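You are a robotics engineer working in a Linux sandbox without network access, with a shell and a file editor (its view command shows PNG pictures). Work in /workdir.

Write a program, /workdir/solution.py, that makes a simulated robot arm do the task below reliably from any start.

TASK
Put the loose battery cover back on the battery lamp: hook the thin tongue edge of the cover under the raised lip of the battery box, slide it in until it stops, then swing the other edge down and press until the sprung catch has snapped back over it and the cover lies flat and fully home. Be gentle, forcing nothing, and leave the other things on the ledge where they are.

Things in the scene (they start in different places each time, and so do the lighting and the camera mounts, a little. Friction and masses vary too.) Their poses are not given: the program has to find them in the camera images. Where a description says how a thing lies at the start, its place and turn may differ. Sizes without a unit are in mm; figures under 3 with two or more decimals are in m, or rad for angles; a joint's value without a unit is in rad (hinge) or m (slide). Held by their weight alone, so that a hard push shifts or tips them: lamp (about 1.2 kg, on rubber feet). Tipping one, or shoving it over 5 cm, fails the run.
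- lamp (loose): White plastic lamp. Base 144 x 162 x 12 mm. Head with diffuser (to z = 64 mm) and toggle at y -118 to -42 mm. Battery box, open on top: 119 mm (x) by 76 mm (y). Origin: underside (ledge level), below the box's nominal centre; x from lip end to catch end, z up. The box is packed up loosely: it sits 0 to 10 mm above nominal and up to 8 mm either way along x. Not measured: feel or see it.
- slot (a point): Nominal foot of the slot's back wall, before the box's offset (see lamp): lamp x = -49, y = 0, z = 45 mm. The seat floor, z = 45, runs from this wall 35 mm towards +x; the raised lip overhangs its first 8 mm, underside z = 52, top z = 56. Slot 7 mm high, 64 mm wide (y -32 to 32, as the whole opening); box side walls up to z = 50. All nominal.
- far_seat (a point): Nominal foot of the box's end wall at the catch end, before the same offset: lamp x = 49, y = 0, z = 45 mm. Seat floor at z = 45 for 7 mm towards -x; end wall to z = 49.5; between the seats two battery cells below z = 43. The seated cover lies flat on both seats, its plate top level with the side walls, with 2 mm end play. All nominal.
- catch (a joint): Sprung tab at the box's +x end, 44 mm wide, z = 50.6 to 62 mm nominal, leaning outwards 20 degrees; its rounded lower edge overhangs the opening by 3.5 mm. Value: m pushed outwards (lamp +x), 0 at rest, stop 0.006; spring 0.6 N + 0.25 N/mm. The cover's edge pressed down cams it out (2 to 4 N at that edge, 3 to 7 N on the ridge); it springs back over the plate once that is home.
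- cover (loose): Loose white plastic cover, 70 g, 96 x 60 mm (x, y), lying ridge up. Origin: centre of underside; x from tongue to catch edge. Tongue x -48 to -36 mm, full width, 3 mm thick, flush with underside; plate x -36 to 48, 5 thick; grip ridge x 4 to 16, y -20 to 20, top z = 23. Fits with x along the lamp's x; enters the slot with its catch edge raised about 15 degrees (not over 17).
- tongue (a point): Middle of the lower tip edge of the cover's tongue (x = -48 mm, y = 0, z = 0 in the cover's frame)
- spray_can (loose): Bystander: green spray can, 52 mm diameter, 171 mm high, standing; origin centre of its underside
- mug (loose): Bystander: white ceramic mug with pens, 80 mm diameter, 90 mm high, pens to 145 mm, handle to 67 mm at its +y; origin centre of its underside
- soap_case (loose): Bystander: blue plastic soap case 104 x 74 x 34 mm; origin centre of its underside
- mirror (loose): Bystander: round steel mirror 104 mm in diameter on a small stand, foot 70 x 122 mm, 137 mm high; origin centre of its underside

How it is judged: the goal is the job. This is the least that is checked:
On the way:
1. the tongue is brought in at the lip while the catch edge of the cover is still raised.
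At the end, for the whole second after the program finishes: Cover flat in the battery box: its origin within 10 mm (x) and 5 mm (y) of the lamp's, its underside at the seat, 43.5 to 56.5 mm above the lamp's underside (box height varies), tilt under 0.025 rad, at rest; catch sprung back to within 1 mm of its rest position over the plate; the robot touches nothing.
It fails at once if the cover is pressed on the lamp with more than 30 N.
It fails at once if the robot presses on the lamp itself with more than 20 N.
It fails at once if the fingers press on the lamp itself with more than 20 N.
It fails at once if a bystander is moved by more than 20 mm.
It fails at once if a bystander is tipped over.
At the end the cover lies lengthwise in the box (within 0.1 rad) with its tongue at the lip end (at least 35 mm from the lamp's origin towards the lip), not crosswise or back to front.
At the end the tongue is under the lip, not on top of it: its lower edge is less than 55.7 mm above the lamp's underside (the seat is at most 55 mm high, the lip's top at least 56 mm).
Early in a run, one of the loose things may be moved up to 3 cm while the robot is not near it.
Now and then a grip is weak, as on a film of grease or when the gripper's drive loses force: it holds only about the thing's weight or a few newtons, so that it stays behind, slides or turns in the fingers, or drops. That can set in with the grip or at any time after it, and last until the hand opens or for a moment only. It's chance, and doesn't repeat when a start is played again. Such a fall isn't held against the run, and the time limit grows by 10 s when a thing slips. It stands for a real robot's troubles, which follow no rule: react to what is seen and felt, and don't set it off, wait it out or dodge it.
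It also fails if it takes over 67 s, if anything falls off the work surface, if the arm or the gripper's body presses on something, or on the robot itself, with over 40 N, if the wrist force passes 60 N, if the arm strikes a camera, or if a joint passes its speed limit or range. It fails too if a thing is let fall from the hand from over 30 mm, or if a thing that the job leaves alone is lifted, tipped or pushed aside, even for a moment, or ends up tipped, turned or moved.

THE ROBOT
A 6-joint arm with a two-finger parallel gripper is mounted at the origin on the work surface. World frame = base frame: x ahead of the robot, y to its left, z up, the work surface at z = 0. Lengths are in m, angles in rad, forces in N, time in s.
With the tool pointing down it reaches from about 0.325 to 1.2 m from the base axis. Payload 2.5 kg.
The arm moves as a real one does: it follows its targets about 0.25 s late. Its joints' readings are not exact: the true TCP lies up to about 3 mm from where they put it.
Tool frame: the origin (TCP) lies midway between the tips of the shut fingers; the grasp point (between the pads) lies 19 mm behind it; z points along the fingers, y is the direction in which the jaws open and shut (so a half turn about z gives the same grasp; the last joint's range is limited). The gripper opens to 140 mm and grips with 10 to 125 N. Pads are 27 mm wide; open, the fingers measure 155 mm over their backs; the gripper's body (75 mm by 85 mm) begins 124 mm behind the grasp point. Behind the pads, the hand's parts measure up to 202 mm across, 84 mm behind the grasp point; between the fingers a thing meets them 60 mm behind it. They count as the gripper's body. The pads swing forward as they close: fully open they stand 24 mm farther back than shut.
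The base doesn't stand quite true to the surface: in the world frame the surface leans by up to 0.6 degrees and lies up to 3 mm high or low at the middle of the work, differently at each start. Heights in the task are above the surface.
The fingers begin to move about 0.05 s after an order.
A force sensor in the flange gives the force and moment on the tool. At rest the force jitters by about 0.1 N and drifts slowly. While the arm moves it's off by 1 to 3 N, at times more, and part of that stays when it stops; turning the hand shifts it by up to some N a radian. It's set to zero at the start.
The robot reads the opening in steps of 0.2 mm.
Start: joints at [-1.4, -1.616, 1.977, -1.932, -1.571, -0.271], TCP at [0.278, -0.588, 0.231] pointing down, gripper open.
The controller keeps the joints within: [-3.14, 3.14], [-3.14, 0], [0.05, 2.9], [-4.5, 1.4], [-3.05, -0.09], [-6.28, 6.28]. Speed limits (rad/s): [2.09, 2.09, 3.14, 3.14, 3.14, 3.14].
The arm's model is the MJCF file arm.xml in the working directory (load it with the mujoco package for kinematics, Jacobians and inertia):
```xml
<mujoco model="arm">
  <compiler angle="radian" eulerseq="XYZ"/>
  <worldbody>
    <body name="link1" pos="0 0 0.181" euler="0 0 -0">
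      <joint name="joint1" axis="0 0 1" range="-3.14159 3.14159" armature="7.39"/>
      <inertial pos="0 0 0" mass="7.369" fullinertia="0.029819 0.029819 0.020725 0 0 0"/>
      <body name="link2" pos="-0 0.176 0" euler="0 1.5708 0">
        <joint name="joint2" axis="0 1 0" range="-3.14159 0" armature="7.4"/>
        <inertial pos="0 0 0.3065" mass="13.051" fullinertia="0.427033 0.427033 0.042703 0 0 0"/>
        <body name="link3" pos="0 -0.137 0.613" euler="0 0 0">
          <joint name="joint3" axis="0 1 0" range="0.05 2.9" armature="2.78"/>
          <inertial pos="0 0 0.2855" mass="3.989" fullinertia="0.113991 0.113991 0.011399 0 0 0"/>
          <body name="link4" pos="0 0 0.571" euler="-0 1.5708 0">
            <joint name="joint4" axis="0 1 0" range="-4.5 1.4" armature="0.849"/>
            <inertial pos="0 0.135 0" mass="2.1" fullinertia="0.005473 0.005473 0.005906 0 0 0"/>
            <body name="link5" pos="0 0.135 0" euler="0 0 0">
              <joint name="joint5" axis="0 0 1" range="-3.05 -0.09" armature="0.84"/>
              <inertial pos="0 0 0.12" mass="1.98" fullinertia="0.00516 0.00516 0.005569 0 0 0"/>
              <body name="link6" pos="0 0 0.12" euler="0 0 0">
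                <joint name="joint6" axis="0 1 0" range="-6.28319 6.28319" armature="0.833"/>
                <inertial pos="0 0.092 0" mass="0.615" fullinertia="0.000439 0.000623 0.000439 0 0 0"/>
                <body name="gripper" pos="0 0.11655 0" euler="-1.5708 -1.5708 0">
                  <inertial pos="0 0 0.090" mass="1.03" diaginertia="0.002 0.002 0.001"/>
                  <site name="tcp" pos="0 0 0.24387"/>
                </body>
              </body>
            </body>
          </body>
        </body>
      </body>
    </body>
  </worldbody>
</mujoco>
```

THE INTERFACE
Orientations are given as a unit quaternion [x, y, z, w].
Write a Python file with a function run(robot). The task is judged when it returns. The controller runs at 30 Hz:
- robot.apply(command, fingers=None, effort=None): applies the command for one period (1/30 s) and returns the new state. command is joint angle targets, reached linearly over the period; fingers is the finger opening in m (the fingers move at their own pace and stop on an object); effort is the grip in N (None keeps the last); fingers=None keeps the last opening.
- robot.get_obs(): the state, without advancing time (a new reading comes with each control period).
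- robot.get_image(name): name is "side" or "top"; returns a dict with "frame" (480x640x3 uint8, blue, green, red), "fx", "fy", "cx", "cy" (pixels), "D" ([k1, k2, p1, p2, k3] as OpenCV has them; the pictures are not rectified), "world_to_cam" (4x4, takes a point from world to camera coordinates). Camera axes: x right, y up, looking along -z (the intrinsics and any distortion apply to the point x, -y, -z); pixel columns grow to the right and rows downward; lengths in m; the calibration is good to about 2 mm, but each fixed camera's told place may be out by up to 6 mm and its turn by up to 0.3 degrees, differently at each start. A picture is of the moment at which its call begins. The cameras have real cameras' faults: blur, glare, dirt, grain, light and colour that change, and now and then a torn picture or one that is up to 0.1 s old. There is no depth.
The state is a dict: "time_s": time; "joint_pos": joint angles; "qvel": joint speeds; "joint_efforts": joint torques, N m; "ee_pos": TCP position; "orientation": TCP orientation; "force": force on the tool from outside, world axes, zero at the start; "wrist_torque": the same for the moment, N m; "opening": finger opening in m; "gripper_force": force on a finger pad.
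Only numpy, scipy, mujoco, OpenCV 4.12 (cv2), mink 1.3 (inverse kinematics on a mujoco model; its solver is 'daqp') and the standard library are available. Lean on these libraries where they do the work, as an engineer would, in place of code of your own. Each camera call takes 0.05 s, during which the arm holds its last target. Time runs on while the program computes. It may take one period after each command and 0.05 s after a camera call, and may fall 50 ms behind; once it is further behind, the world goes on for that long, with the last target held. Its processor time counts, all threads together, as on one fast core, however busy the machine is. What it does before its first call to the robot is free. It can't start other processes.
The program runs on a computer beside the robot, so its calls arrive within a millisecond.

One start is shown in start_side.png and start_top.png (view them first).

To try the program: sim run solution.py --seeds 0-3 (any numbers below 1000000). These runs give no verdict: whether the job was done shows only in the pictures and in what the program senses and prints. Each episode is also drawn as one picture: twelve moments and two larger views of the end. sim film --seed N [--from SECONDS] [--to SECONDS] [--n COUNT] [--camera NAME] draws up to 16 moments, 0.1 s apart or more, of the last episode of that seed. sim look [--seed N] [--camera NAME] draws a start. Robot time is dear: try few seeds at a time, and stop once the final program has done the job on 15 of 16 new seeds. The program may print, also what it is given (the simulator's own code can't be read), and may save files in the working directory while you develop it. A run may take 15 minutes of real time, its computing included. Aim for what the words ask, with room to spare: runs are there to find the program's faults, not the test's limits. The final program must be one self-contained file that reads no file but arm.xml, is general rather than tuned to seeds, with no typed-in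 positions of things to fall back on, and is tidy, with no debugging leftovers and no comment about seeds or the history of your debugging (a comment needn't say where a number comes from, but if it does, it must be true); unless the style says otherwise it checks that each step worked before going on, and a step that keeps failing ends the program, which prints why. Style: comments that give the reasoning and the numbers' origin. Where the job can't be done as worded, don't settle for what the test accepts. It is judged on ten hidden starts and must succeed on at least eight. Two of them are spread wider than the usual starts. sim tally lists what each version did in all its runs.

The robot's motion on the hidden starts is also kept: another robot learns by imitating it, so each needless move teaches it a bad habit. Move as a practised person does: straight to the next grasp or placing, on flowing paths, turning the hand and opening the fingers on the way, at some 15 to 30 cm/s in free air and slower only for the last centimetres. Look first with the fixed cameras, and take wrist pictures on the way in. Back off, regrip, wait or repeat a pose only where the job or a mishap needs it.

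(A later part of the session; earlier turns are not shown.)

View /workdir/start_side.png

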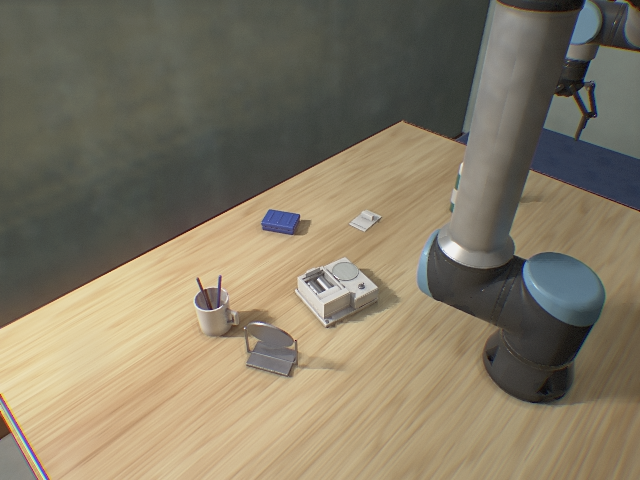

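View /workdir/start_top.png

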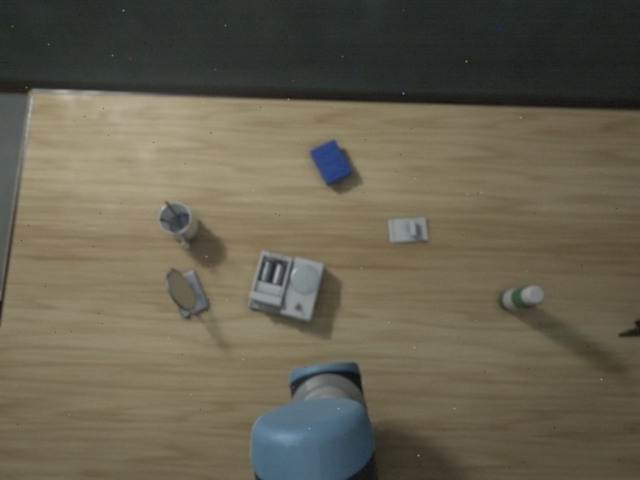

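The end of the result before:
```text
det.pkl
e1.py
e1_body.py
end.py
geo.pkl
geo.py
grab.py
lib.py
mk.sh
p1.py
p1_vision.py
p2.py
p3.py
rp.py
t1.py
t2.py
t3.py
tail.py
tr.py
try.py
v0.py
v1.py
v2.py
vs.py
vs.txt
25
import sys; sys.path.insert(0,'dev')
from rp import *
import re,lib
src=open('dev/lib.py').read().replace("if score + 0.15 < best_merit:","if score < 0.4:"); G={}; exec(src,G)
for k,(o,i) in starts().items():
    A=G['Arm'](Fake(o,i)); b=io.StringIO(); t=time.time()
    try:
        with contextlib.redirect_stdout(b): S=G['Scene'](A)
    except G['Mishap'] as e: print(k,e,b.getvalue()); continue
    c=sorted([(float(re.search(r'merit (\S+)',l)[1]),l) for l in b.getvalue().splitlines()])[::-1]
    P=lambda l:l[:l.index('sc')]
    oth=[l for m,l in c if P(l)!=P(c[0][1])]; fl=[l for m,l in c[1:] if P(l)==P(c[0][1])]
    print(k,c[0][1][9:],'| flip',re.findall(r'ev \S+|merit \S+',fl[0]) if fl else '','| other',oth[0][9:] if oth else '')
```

```bash
cd /workdir && cat dev/rp.py | head -50; python - <<'E'
import sys; sys.path.insert(0,'dev')
from rp import *
import cv2, numpy as np
S=starts(); ims=[]
for k,(o,i) in list(S.items())[:48]:
    t=i['top']; t=t[0] if isinstance(t,list) else t
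    ims.append(cv2.resize(t['frame'][40:440,60:580],(260,200),interpolation=cv2.INTER_AREA))
cv2.imwrite('pics/all.png',np.vstack([np.hstack(ims[r*8:r*8+8]) for r in range(6)]))
E
```

```text
import sys,pickle,glob,io,contextlib; sys.path.insert(0,'dev')
from lib import *
np.set_printoptions(precision=1,suppress=True,linewidth=200,floatmode='fixed')
class Fake:
    def __init__(s,o,ims): s.o=o; s.ims=ims
    def get_obs(s): return s.o
    def get_image(s,n): return s.ims[n].pop(0)
def starts():
    seen={}
    for f in sorted(glob.glob('data/g*.pkl')):
        o,i=pickle.load(open(f,'rb')); seen['%.4f'%i['top'][0]['world_to_cam'][0,3]+f[-7:-4]]=(o,i)
    for f in sorted(glob.glob('logs/r*.pkl')):
        log,i=pickle.load(open(f,'rb'))
        if not any(k.startswith(f[6:-4]) for k in seen): seen[f[6:-4]]=(i[0][1],{n:[x[2] for x in i[:6] if x[0]==n] for n in BLUR})
    return seen
def tcp(o,tool):
    T=np.eye(4); T[:3,:3]=Rotation.from_quat(o['orientation']).as_matrix(); T[:3,3]=o['ee_pos']; return T@tool.T
def replay(f,verbose=False):
    log,ims=pickle.load(open(f,'rb'))
    A=Arm(Fake(ims[0][1],{n:[x[2] for x in ims[:6] if x[0]==n] for n in BLUR}))
    names=[set(l[0]) for l in log]
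    if any(n&{'regrip_in_box','find_again','withdraw'} for n in names[:-40]) or not any('slide_in' in n for n in names): return
    with contextlib.redirect_stdout(sys.stdout if verbose else io.StringIO()):
        S=Scene(A)
        g=[l for l in log if 'grasp' in l[0] and 'feel' in l[0] and 'pick' in l[0]][-1]; S.touches=[g[2]['ee_pos']+[0,0,2.5*MM-PLATE]]
        t0=[l for l in log if 'grasp' in l[0]][-1][2]['time_s']
        for n,o,im,tool in ims[6:-2]:
            A.tool=tool; A.read(o); A.shot=im
            if o['time_s']<g[2]['time_s']:
                v=View(n,[im],A,S.views[n]); finish(S.cover.follow(v,v.clear))
            elif o['time_s']>t0 and n=='side':
                j=S.watch_carry(); next(j)
                for r in j:
                    if isinstance(r,str): break
            elif o['time_s']>t0:
                v=View(n,[im],A,S.views[n]); finish(S.lamp.follow(v,v.clear))
    def corner(l): return coordinates(np.linalg.inv(S.box)@tcp(l[2],l[6])@np.linalg.inv(S.grip)@CORNER)/MM
    fl=[l for l in log if l[0][:2]==['feel','land']][-1]; st=[l for l in log if l[0][:2]==['feel','slide_in']][-1]
    sq=[l for l in log if l[0][:2]==['feel','square_up']]; w=min(sq,key=lambda l:l[3][1])
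    return S,np.array([corner(st)[0]+48.7,corner(w)[1]+32,corner(fl)[2]+.7])
if __name__=='__main__':
    if len(sys.argv)>1:
        for k in sys.argv[1:]: print(replay(f'logs/r{k}.pkl',True)[1])
    else:
        E=[]
        for f in sorted(glob.glob('logs/r*.pkl')):
            r=replay(f)
            if r:
                S,e=r; E.append(e); L=S.lamp.fits; C=S.cover.fits
                print(f[6:-4],e,'lamp d',(L['side'].p-L['top'].p)/[MM,MM,DEG,MM,MM],'dx dz',L['side'].p[3:]/MM,'cover d',(C['side'].p-C['top'].p)/[MM,MM,DEG] if len(C)>1 else 0,'%.2f %.2f'%(L['top'].explained,L['side'].explained),'hy %.1f'%(S.grip[1,3]/MM),S.lamp.moved[:2]/MM)
```

View /workdir/pics/all.png

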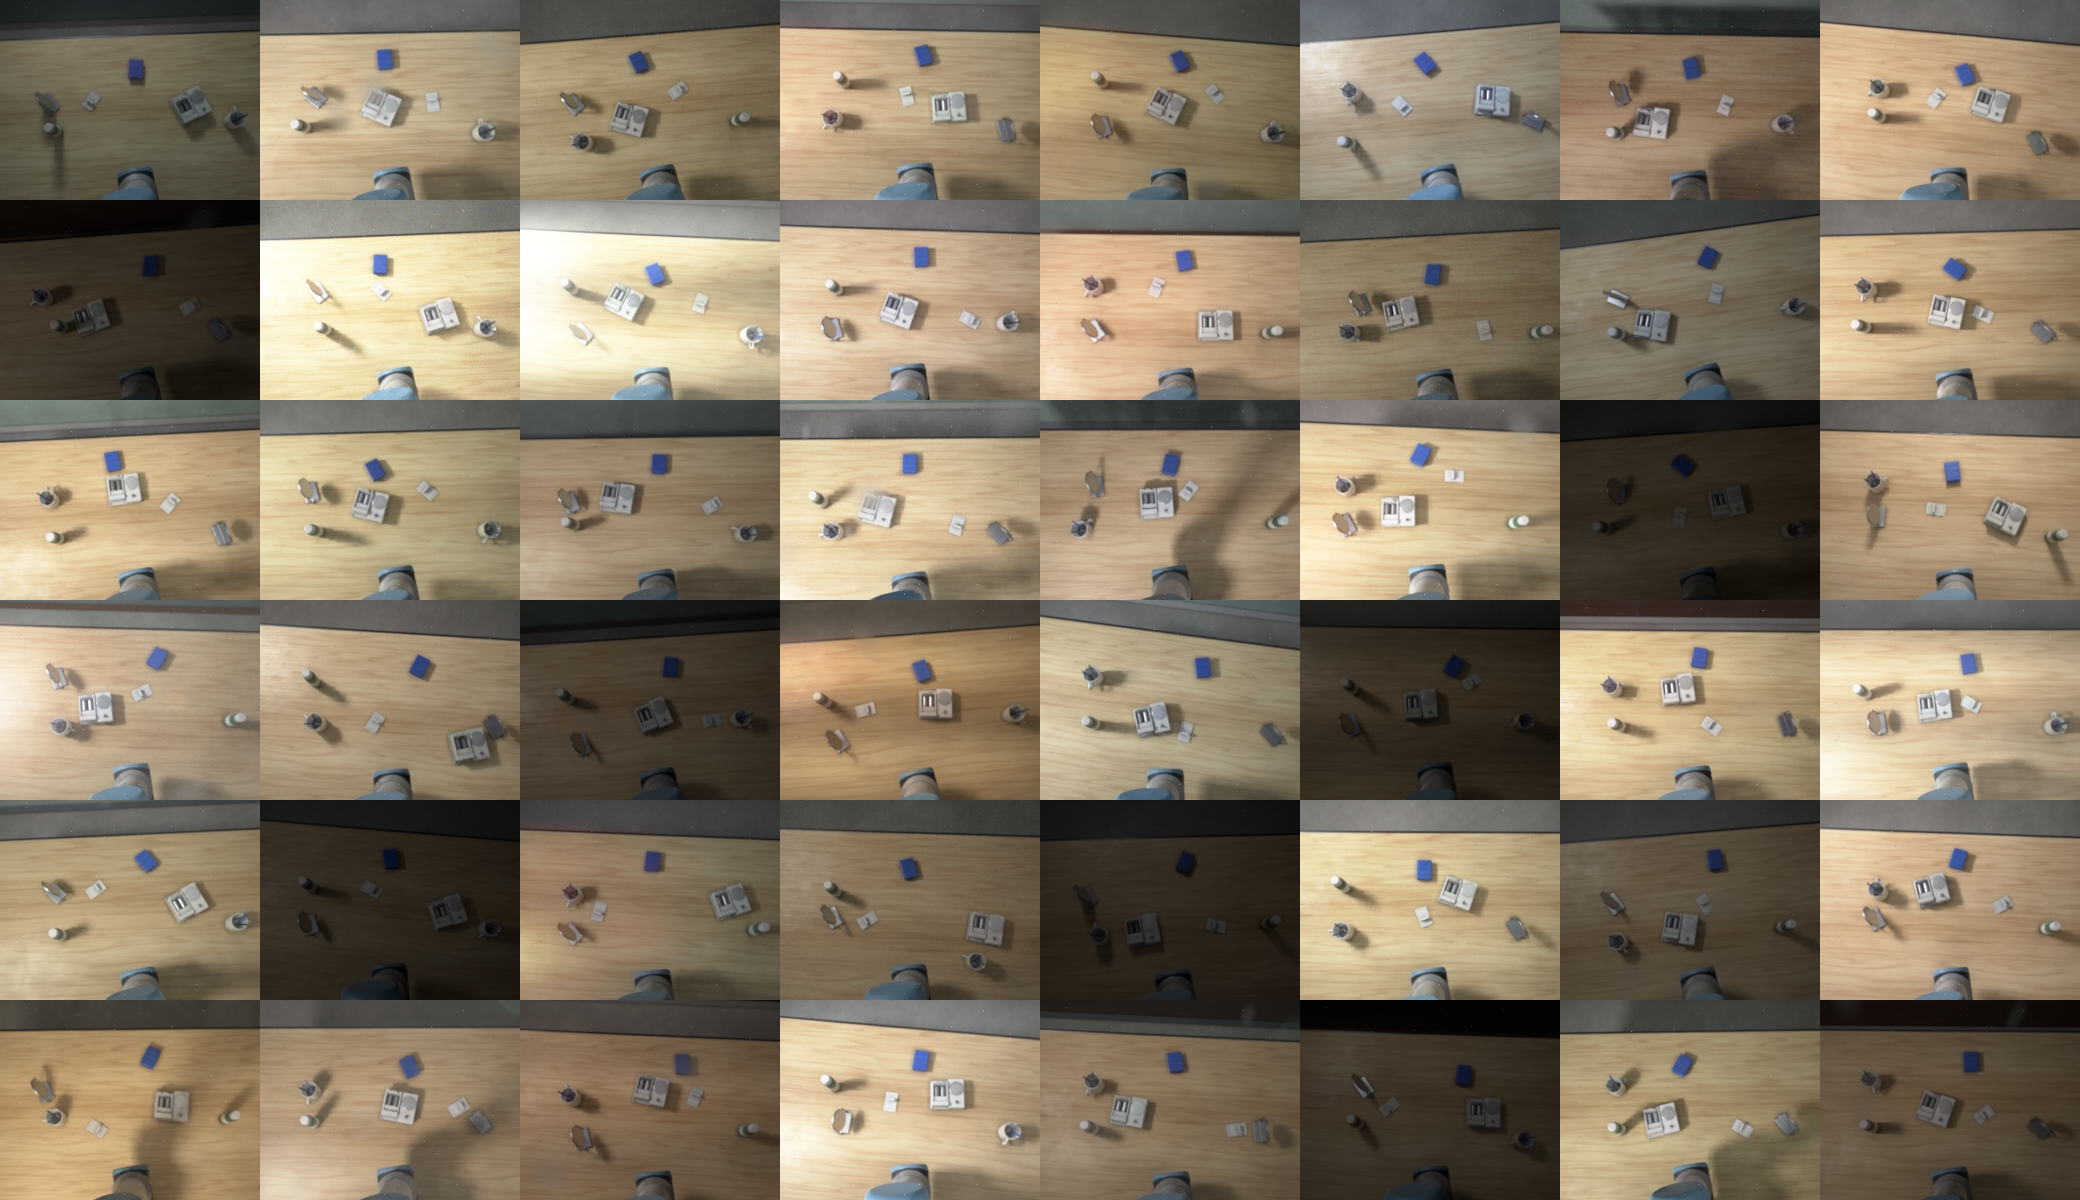

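```bash
cd /workdir && ls -lt logs | head -14; ls -t pics | head -20; ls; grep -l "left alone\|shift" /tmp/bash_jobs.*/*/stdout 2>/dev/null | head -20; grep -h -A1 "^seed 21[27]\|^seed 7" /tmp/bash_jobs.*/*/stdout | cut -c1-400 | tail -30
```

```text
total 496796
-rw-r--r-- 1 agent agent 16195879 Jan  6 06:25 r0.0551.pkl
-rw-r--r-- 1 agent agent 19735643 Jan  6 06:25 r0.0158.pkl
-rw-r--r-- 1 agent agent 16039415 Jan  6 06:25 r0.0954.pkl
-rw-r--r-- 1 agent agent 18973589 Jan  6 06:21 r0.0291.pkl
-rw-r--r-- 1 agent agent 17000885 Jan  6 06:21 r0.0544.pkl
-rw-r--r-- 1 agent agent 27248376 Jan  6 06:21 r0.0263.pkl
-rw-r--r-- 1 agent agent 20487896 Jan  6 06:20 r0.0098.pkl
-rw-r--r-- 1 agent agent 16940589 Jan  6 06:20 r0.0619.pkl
-rw-r--r-- 1 agent agent 16892311 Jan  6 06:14 r0.0932.pkl
-rw-r--r-- 1 agent agent 16918960 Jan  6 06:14 r0.0857.pkl
-rw-r--r-- 1 agent agent 19682773 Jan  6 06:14 r0.0303.pkl
-rw-r--r-- 1 agent agent 18890057 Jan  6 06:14 r0.0336.pkl
-rw-r--r-- 1 agent agent 18747740 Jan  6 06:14 r0.0392.pkl
all.png
f.png
film_87_4.png
film_87_3.png
film_87_2.png
film_84_217.png
film_84_212.png
film_84_110.png
film_84_7.png
film_84_6.png
film_84_2.png
film_47_111.png
film_47_110.png
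film_47_109.png
film_47_108.png
film_47_107.png
film_47_106.png
film_47_105.png
film_47_104.png
film_47_103.png
arm.xml
data
dev
logs
pics
solution.py
start_side.png
start_top.png
```

```bash
cd /workdir && cat > dev/fr.py <<'E'
import sys,pickle,numpy as np
np.set_printoptions(precision=1,suppress=True)
for k in sys.argv[1:]:
    log,ims=pickle.load(open(f'logs/r{k}.pkl','rb'))
    F=np.array([l[2]['force'] for l in log]); out={}
    for i,l in enumerate(log):
        ph='/'.join(n for n in l[0] if n in('reach','grasp','carry','land','square_up','slide_in','swing_down','withdraw','find_again','put_back'))
        d=np.linalg.norm((F[i]-F[max(i-3,0)])[:2]); out[ph]=max(out.get(ph,0),d)
    print(k,log[-1][2]['time_s'],{a:round(float(b),1) for a,b in out.items()})
E
python dev/fr.py 0.0291 0.0544 0.0263 0.0098 0.0619 0.0932 0.0857; sim --help 2>&1 | head -30
```

View /workdir/pics/film_84_217.png

View /workdir/pics/film_84_212.png

```text
0.0291 26.0417 {'reach': 2.9, 'grasp': 5.3, 'carry': 3.2, 'land': 1.1, 'square_up': 4.3, '': 5.2, 'slide_in': 4.8, 'swing_down': 7.6, 'withdraw': 3.2}
0.0544 20.1083 {'reach': 2.4, 'grasp': 5.3, 'carry': 2.5, 'put_back/carry': 0.8, 'grasp/put_back/carry': 7.6, 'land': 1.4, 'square_up': 3.6, 'slide_in': 3.3, 'swing_down': 5.0, 'withdraw': 1.6}
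0.0263 27.85 {'reach': 3.0, 'grasp': 4.3, 'carry': 2.5, 'withdraw/find_again': 1.0, 'find_again': 1.5, 'land': 0.7, 'square_up': 3.6, 'slide_in': 4.7, 'swing_down': 4.2, 'withdraw': 2.7}
0.0098 10.25 {'reach': 2.5, 'grasp': 4.0, 'carry': 2.1, 'withdraw/find_again': 1.0, 'find_again': 2.1}
0.0619 17.0833 {'reach': 2.6, 'grasp': 4.4, 'carry': 3.0, 'land': 1.7, 'square_up': 4.1, 'slide_in': 5.1, 'swing_down': 6.0, 'withdraw': 2.5}
0.0932 14.6833 {'reach': 2.3, 'grasp': 3.0, 'carry': 2.3, 'land': 2.1, 'square_up': 3.9, 'slide_in': 4.2, 'swing_down': 5.5, 'withdraw': 3.3}
0.0857 16.1 {'reach': 2.1, 'grasp': 6.3, 'carry': 2.5, 'land': 1.0, 'square_up': 3.9, 'slide_in': 6.2, 'swing_down': 4.6, 'withdraw': 2.9}
usage: sim [-h] {run,look,film,tally} ...

positional arguments:
  {run,look,film,tally}

options:
  -h, --help            show this help message and exit
```

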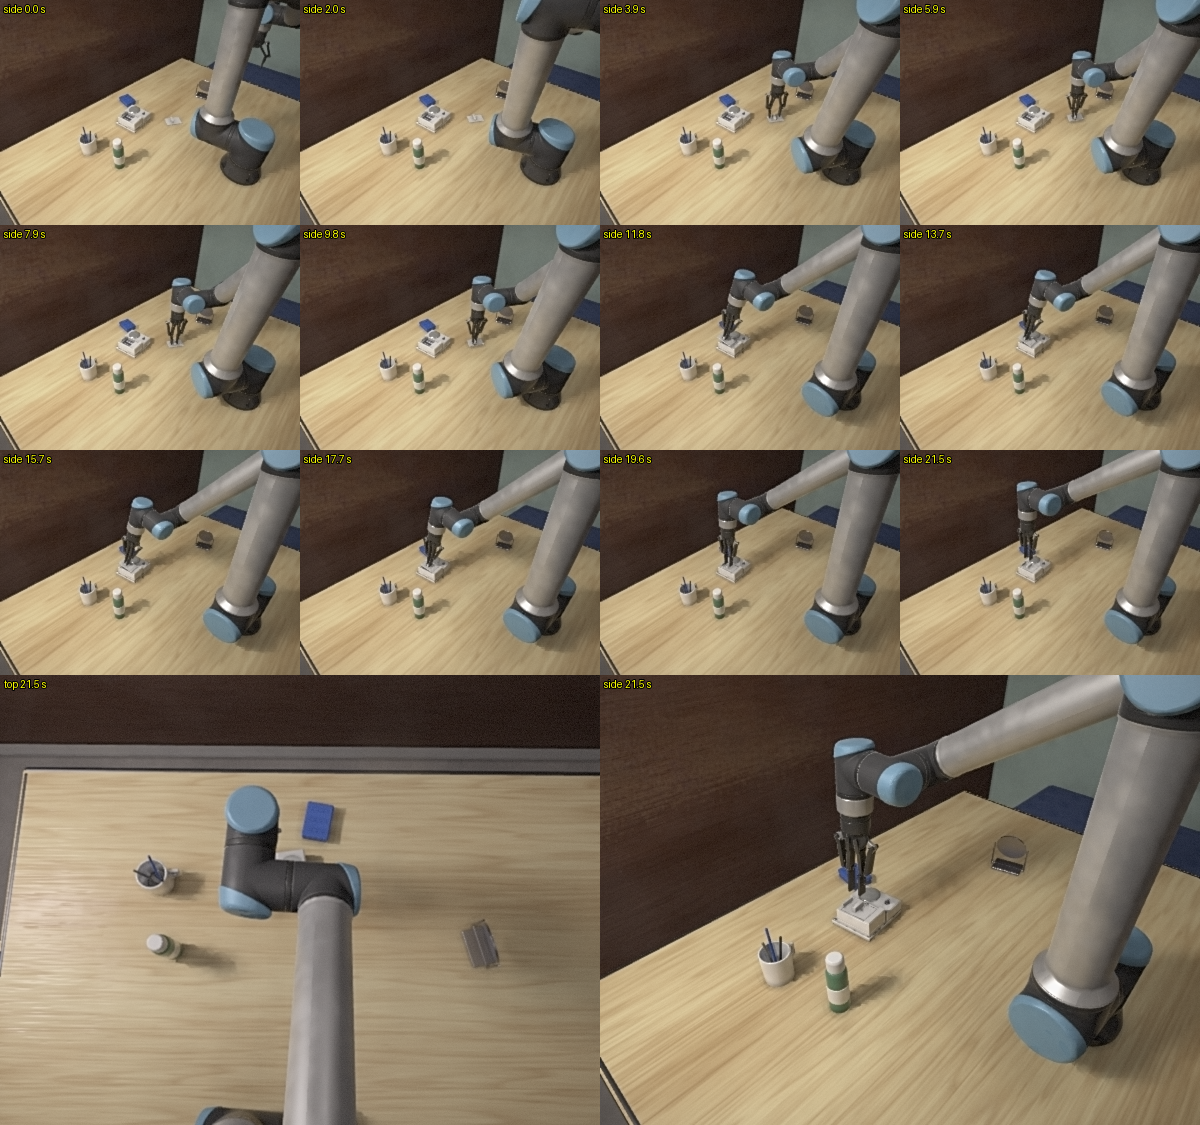

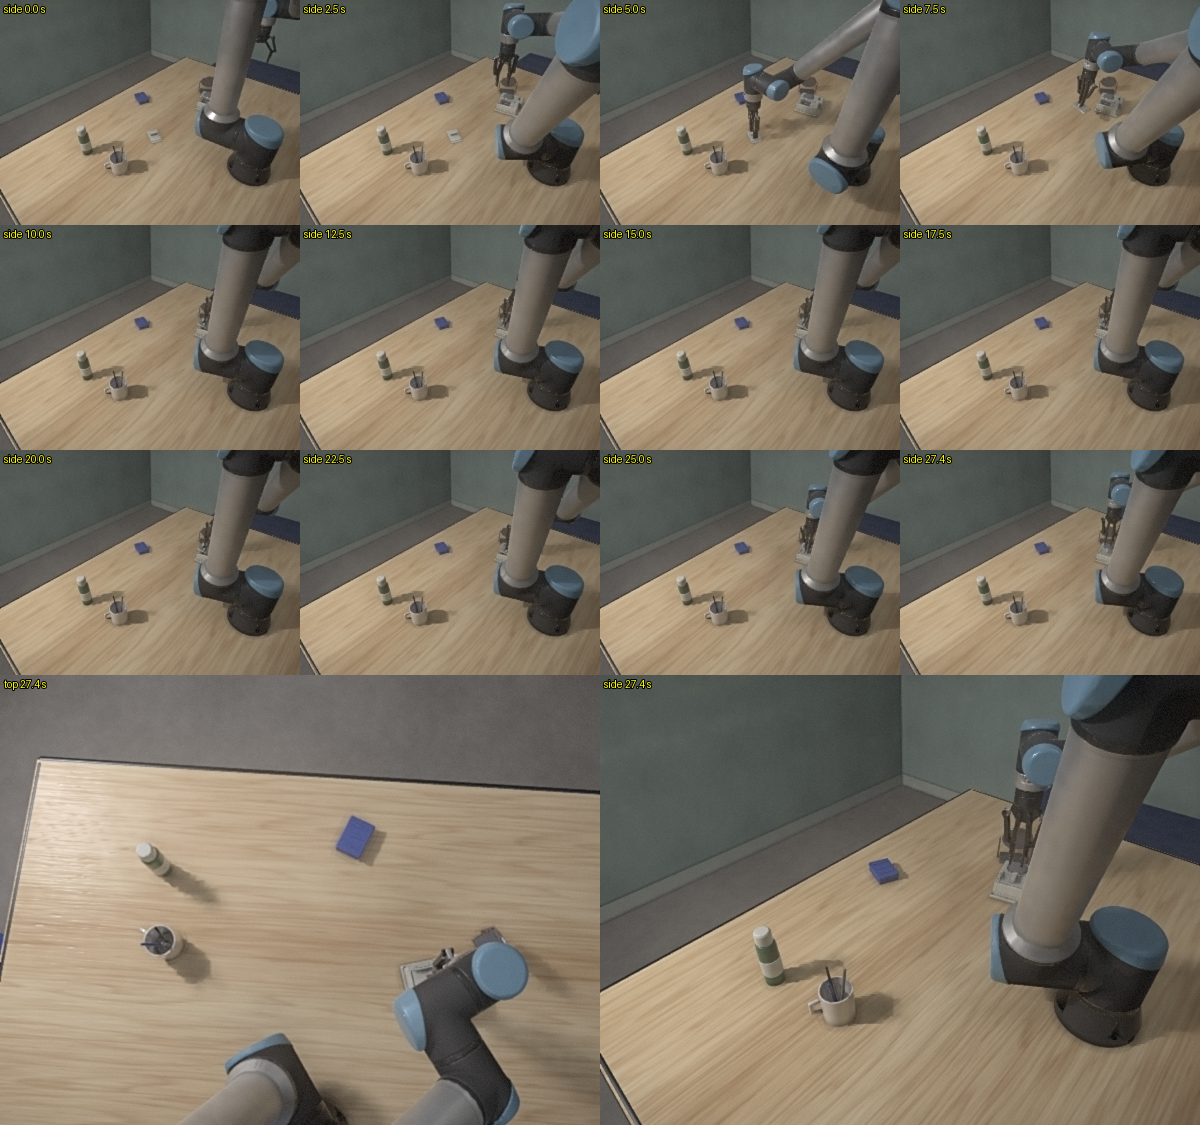

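```bash
cd /workdir && sim run solution.py --seeds 212; sim tally | tail -2
```

```text
seed 212: ran (17.53 s, 0.2 s of it while the program computed)
  peaks (forces smoothed over 0.04 s; joint_speed as a share of its limit): {'wrist_N': 9.49, 'joint_speed': 0.44}
  printed:
    The cover is home.
seed 212 drawn, picture: /workdir/pics/film_88_212.png
1 run
version 10, dev/try.py: 3 runs, on seeds 2-4; peak wrist force 17 N, highest fall 1 mm, largest shift of a thing to be left alone 0 mm
version 11, solution.py as it stands: 1 runs, on seeds 212; peak wrist force 10 N, highest fall 0 mm, largest shift of a thing to be left alone 0 mm
```

View /workdir/pics/film_84_110.png

View /workdir/pics/film_84_6.png

View /workdir/pics/film_84_7.png

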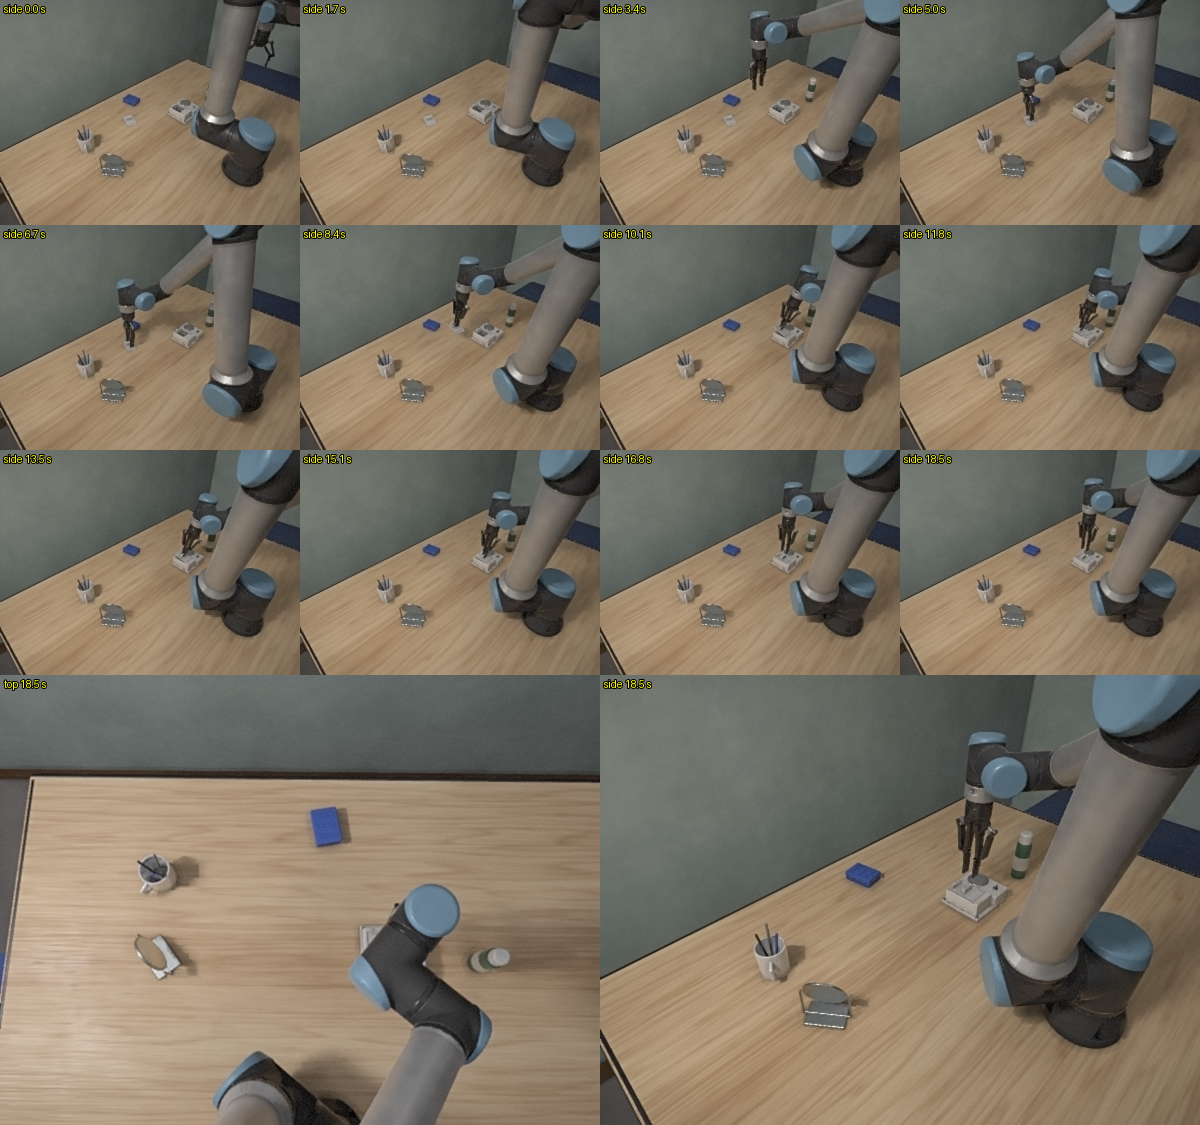

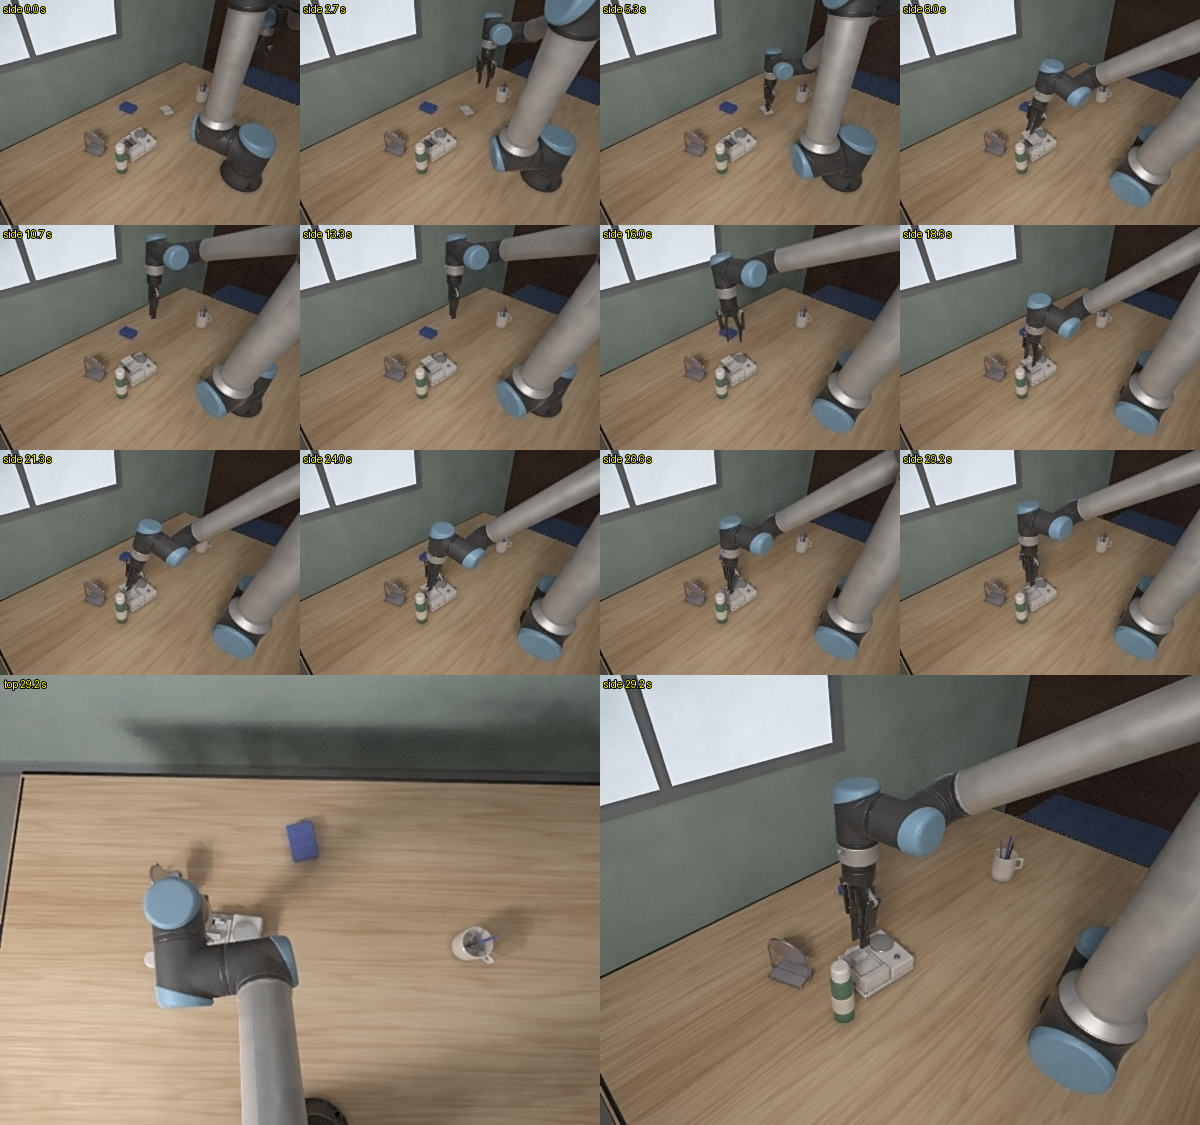

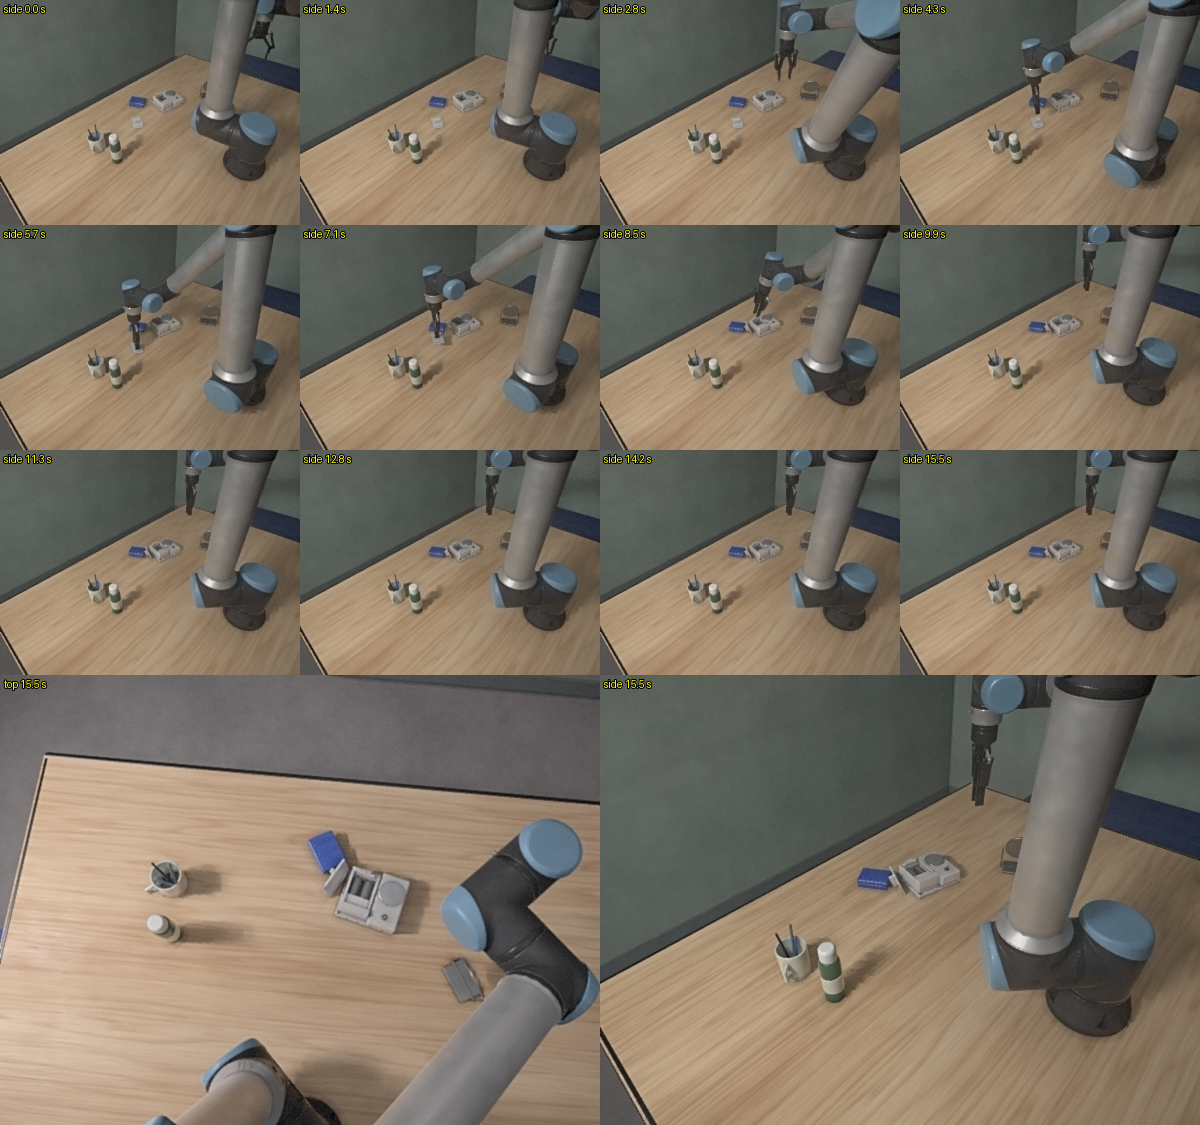

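```bash
cd /workdir && cat > dev/go.sh <<'E'
sim run solution.py --seeds $1 | grep -v -e printed | cut -c1-170 | sed 's/peaks (.*limit)//' | awk '/^seed.*(ran|stop|fail)/{print "";print;next}{printf "%s |",$0}' | tr -s ' '
E
sh dev/go.sh 300-305; echo; sim tally | tail -1
```

```text

seed 300: ran (31.55 s, 0.45 s of it while the program computed)
 : {'wrist_N': 11.97, 'joint_speed': 0.75} | Taking the cover afresh in the box: the tongue does not lie level between the walls. | Taking the cover afresh in the box: the grip went weak. | Taking the cover afresh in the box: the tongue does not lie level between the walls. | The cover is home. |
seed 301: ran (19.29 s, 0.42 s of it while the program computed)
 : {'wrist_N': 9.89, 'joint_speed': 0.33} | The cover is home. |
seed 302: ran (19.52 s, 0.47 s of it while the program computed)
 : {'wrist_N': 9.64, 'joint_speed': 0.27} | The cover is home. |
seed 303: ran (20.47 s, 0.41 s of it while the program computed)
 : {'wrist_N': 11.77, 'joint_speed': 0.68} | The cover is home. |
seed 304: ran (18.67 s, 0.42 s of it while the program computed)
 : {'wrist_N': 11.72, 'joint_speed': 0.56} | The cover is home. |
seed 305: ran (19.42 s, 0.33 s of it while the program computed)
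 : {'wrist_N': 14.28, 'joint_speed': 0.72} | The cover is home. |seed 300 drawn, picture: /workdir/pics/film_94_300.png |seed 301 drawn, picture: /workdir/pics/film_94_301.png |seed 302 drawn, picture: /workdir/pics/film_94_302.png |seed 303 drawn, picture: /workdir/pics/film_94_303.png |seed 304 drawn, picture: /workdir/pics/film_94_304.png |seed 305 drawn, picture: /workdir/pics/film_94_305.png |6 run |
version 11, solution.py as it stands: 7 runs, on seeds 212,300-305; peak wrist force 14 N, highest fall 2 mm, largest shift of a thing to be left alone 0 mm
```

View /workdir/pics/film_94_300.png

```bash
cd /workdir && sim run dev/try.py --seeds 300 | cut -c1-170; cat dev/tr.py; cat dev/tail.py; ls -t logs | head -1
```

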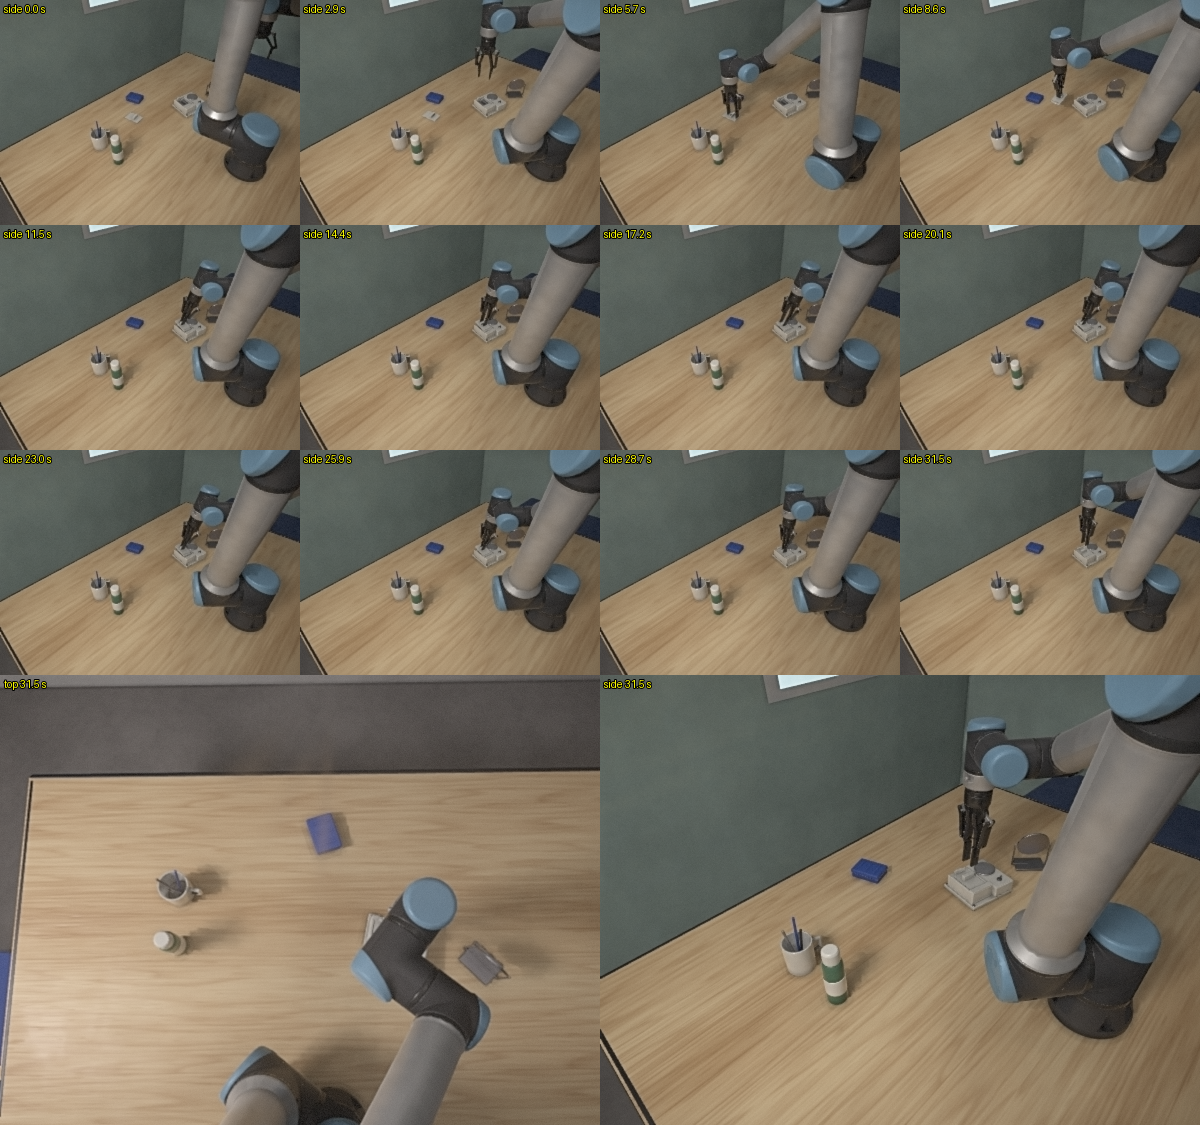

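```text
seed 300: ran (19.32 s, 0.46 s of it while the program computed)
  peaks (forces smoothed over 0.04 s; joint_speed as a share of its limit): {'wrist_N': 11.09, 'joint_speed': 0.75}
  printed:
       cover [625. 120.  12.] sc 0.92 ev 0.00 tint 0.04 ex 0.89 merit 0.78 2
       cover [625. 120.  12.] sc 0.92 ev 0.25 tint 0.04 ex 0.96 merit 1.00 2
       follow side [-6 -4] [23.9  0.3 -0.2] 0.96 0.95
       follow side [-6 -4] [23.8  0.4 -0.2] 0.96 0.95
       follow side [-6 -4] [23.9  0.4 -0.2] 0.96 0.95
       follow side [-6 -4] [23.8  0.3 -0.2] 0.96 0.95
       touch -5.3
       floor -2.2
       wall -31.9
       level -1.6
       stop -49.0
       home 0.0 [-1.8  1.6 10.6]
    The cover is home.
    log 0.0766
seed 300 drawn, picture: /workdir/pics/film_95_300.png
1 run
import sys,pickle; sys.path.insert(0,'dev')
from lib import *
np.set_printoptions(precision=1,suppress=True,linewidth=200,floatmode='fixed')
log,ims=pickle.load(open(f'logs/r{sys.argv[1]}.pkl','rb')); t0,t1,st=float(sys.argv[2]),float(sys.argv[3]),int(sys.argv[4])
U=[MM]*3+[DEG]*3
for names,q,o,aim,F,P,tool in log[::st]:
    if t0<=o['time_s']<=t1:
        T=np.eye(4); T[:3,:3]=Rotation.from_quat(o['orientation']).as_matrix(); T[:3,3]=o['ee_pos']
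        at=coordinates(np.linalg.inv(F)@T@tool.T@np.linalg.inv(P))
        print('%.2f'%o['time_s'],'/'.join(n[:6] for n in names[:2]),(aim/U)[:3],at/U,o['force']@F[:3,:3],np.round(o['wrist_torque']@F[:3,:3]*100).astype(int),'%.1f %.0f'%(o['opening']*1e3,o['gripper_force']))


import pickle as _p, sys as _s
class _Rec:
    def __init__(s,r): s.r=r; s.log=[]; s.ims=[]; s.fault=None; s.t0=None
    def get_obs(s): return s.r.get_obs()
    def apply(s,q,f=None,e=None):
        fr=_s._getframe(1); st=[]
        while fr: st.append(fr.f_code.co_name); fr=fr.f_back
        t=s.r.get_obs()['time_s']; fake=weak=False
        if s.fault:
            kind,where,delay=s.fault
            if s.t0 is None and where in st: s.t0=t
            if s.t0 is not None and t>s.t0+delay:
                if kind=='weak':
                    if f and f>.015: s.fault=None
                    else: weak=True
                if kind=='drop':
                    if t<s.t0+delay+.3: f=.022; fake=True
                    else: s.fault=None
        o=s.r.apply(q,f,e)
        if weak: o=dict(o,gripper_force=7.)
        if fake: o=dict(o,opening=.0098 if t<s.t0+delay+.15 else 0.,gripper_force=7. if t<s.t0+delay+.15 else 0.)
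        0; fr=_s._getframe(1); a=fr.f_locals.get('self'); names=[]
        while fr and len(names)<5: names.append(fr.f_code.co_name); fr=fr.f_back
        s.log.append((names[1:],np.array(q),o,a.aim.copy(),a.frame,a.point,a.tool)); return o
    def get_image(s,n):
        o=s.r.get_obs(); im=s.r.get_image(n)
        if not s.ims: s.fault=FAULTS.get('%.4f'%im['world_to_cam'][0,3]); s.fault and print('FAULT',s.fault)
        0; s.ims.append((n,o,im,s.log[-1][-1] if s.log else None)); return im
_run=run
def _once(name,kind,wrapper):
    orig=getattr(Job,name); done=[]
    def f(self,*a):
        r=self.arm.robot
        if r.fault and r.fault[0]==kind and not done:
            done.append(1); return wrapper(self,orig)
        return orig(self,*a)
    setattr(Job,name,f)
def _proud(j,o): o(j); raise Mishap('staged proud')
def _short(j,o): j.arm.glide(j.arm.aim-[.005,0,0,0,0,0],.6); j.arm.wait(.4)
def _off(j,o): j.landing[Y]-=.010; return o(j)
_once('swing_down','proud',_proud); _once('slide_in','short',_short); _once('carry','off',_off)
def run(robot):
    r=_Rec(robot)
    try: _run(r)
    finally:
        for n in('side','top'): r.get_image(n)
        k='%.4f'%r.ims[0][2]['world_to_cam'][0,3]; print('log',k)
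        _p.dump((r.log,r.ims),open(f'logs/r{k}.pkl','wb'))
r0.0766.pkl
```

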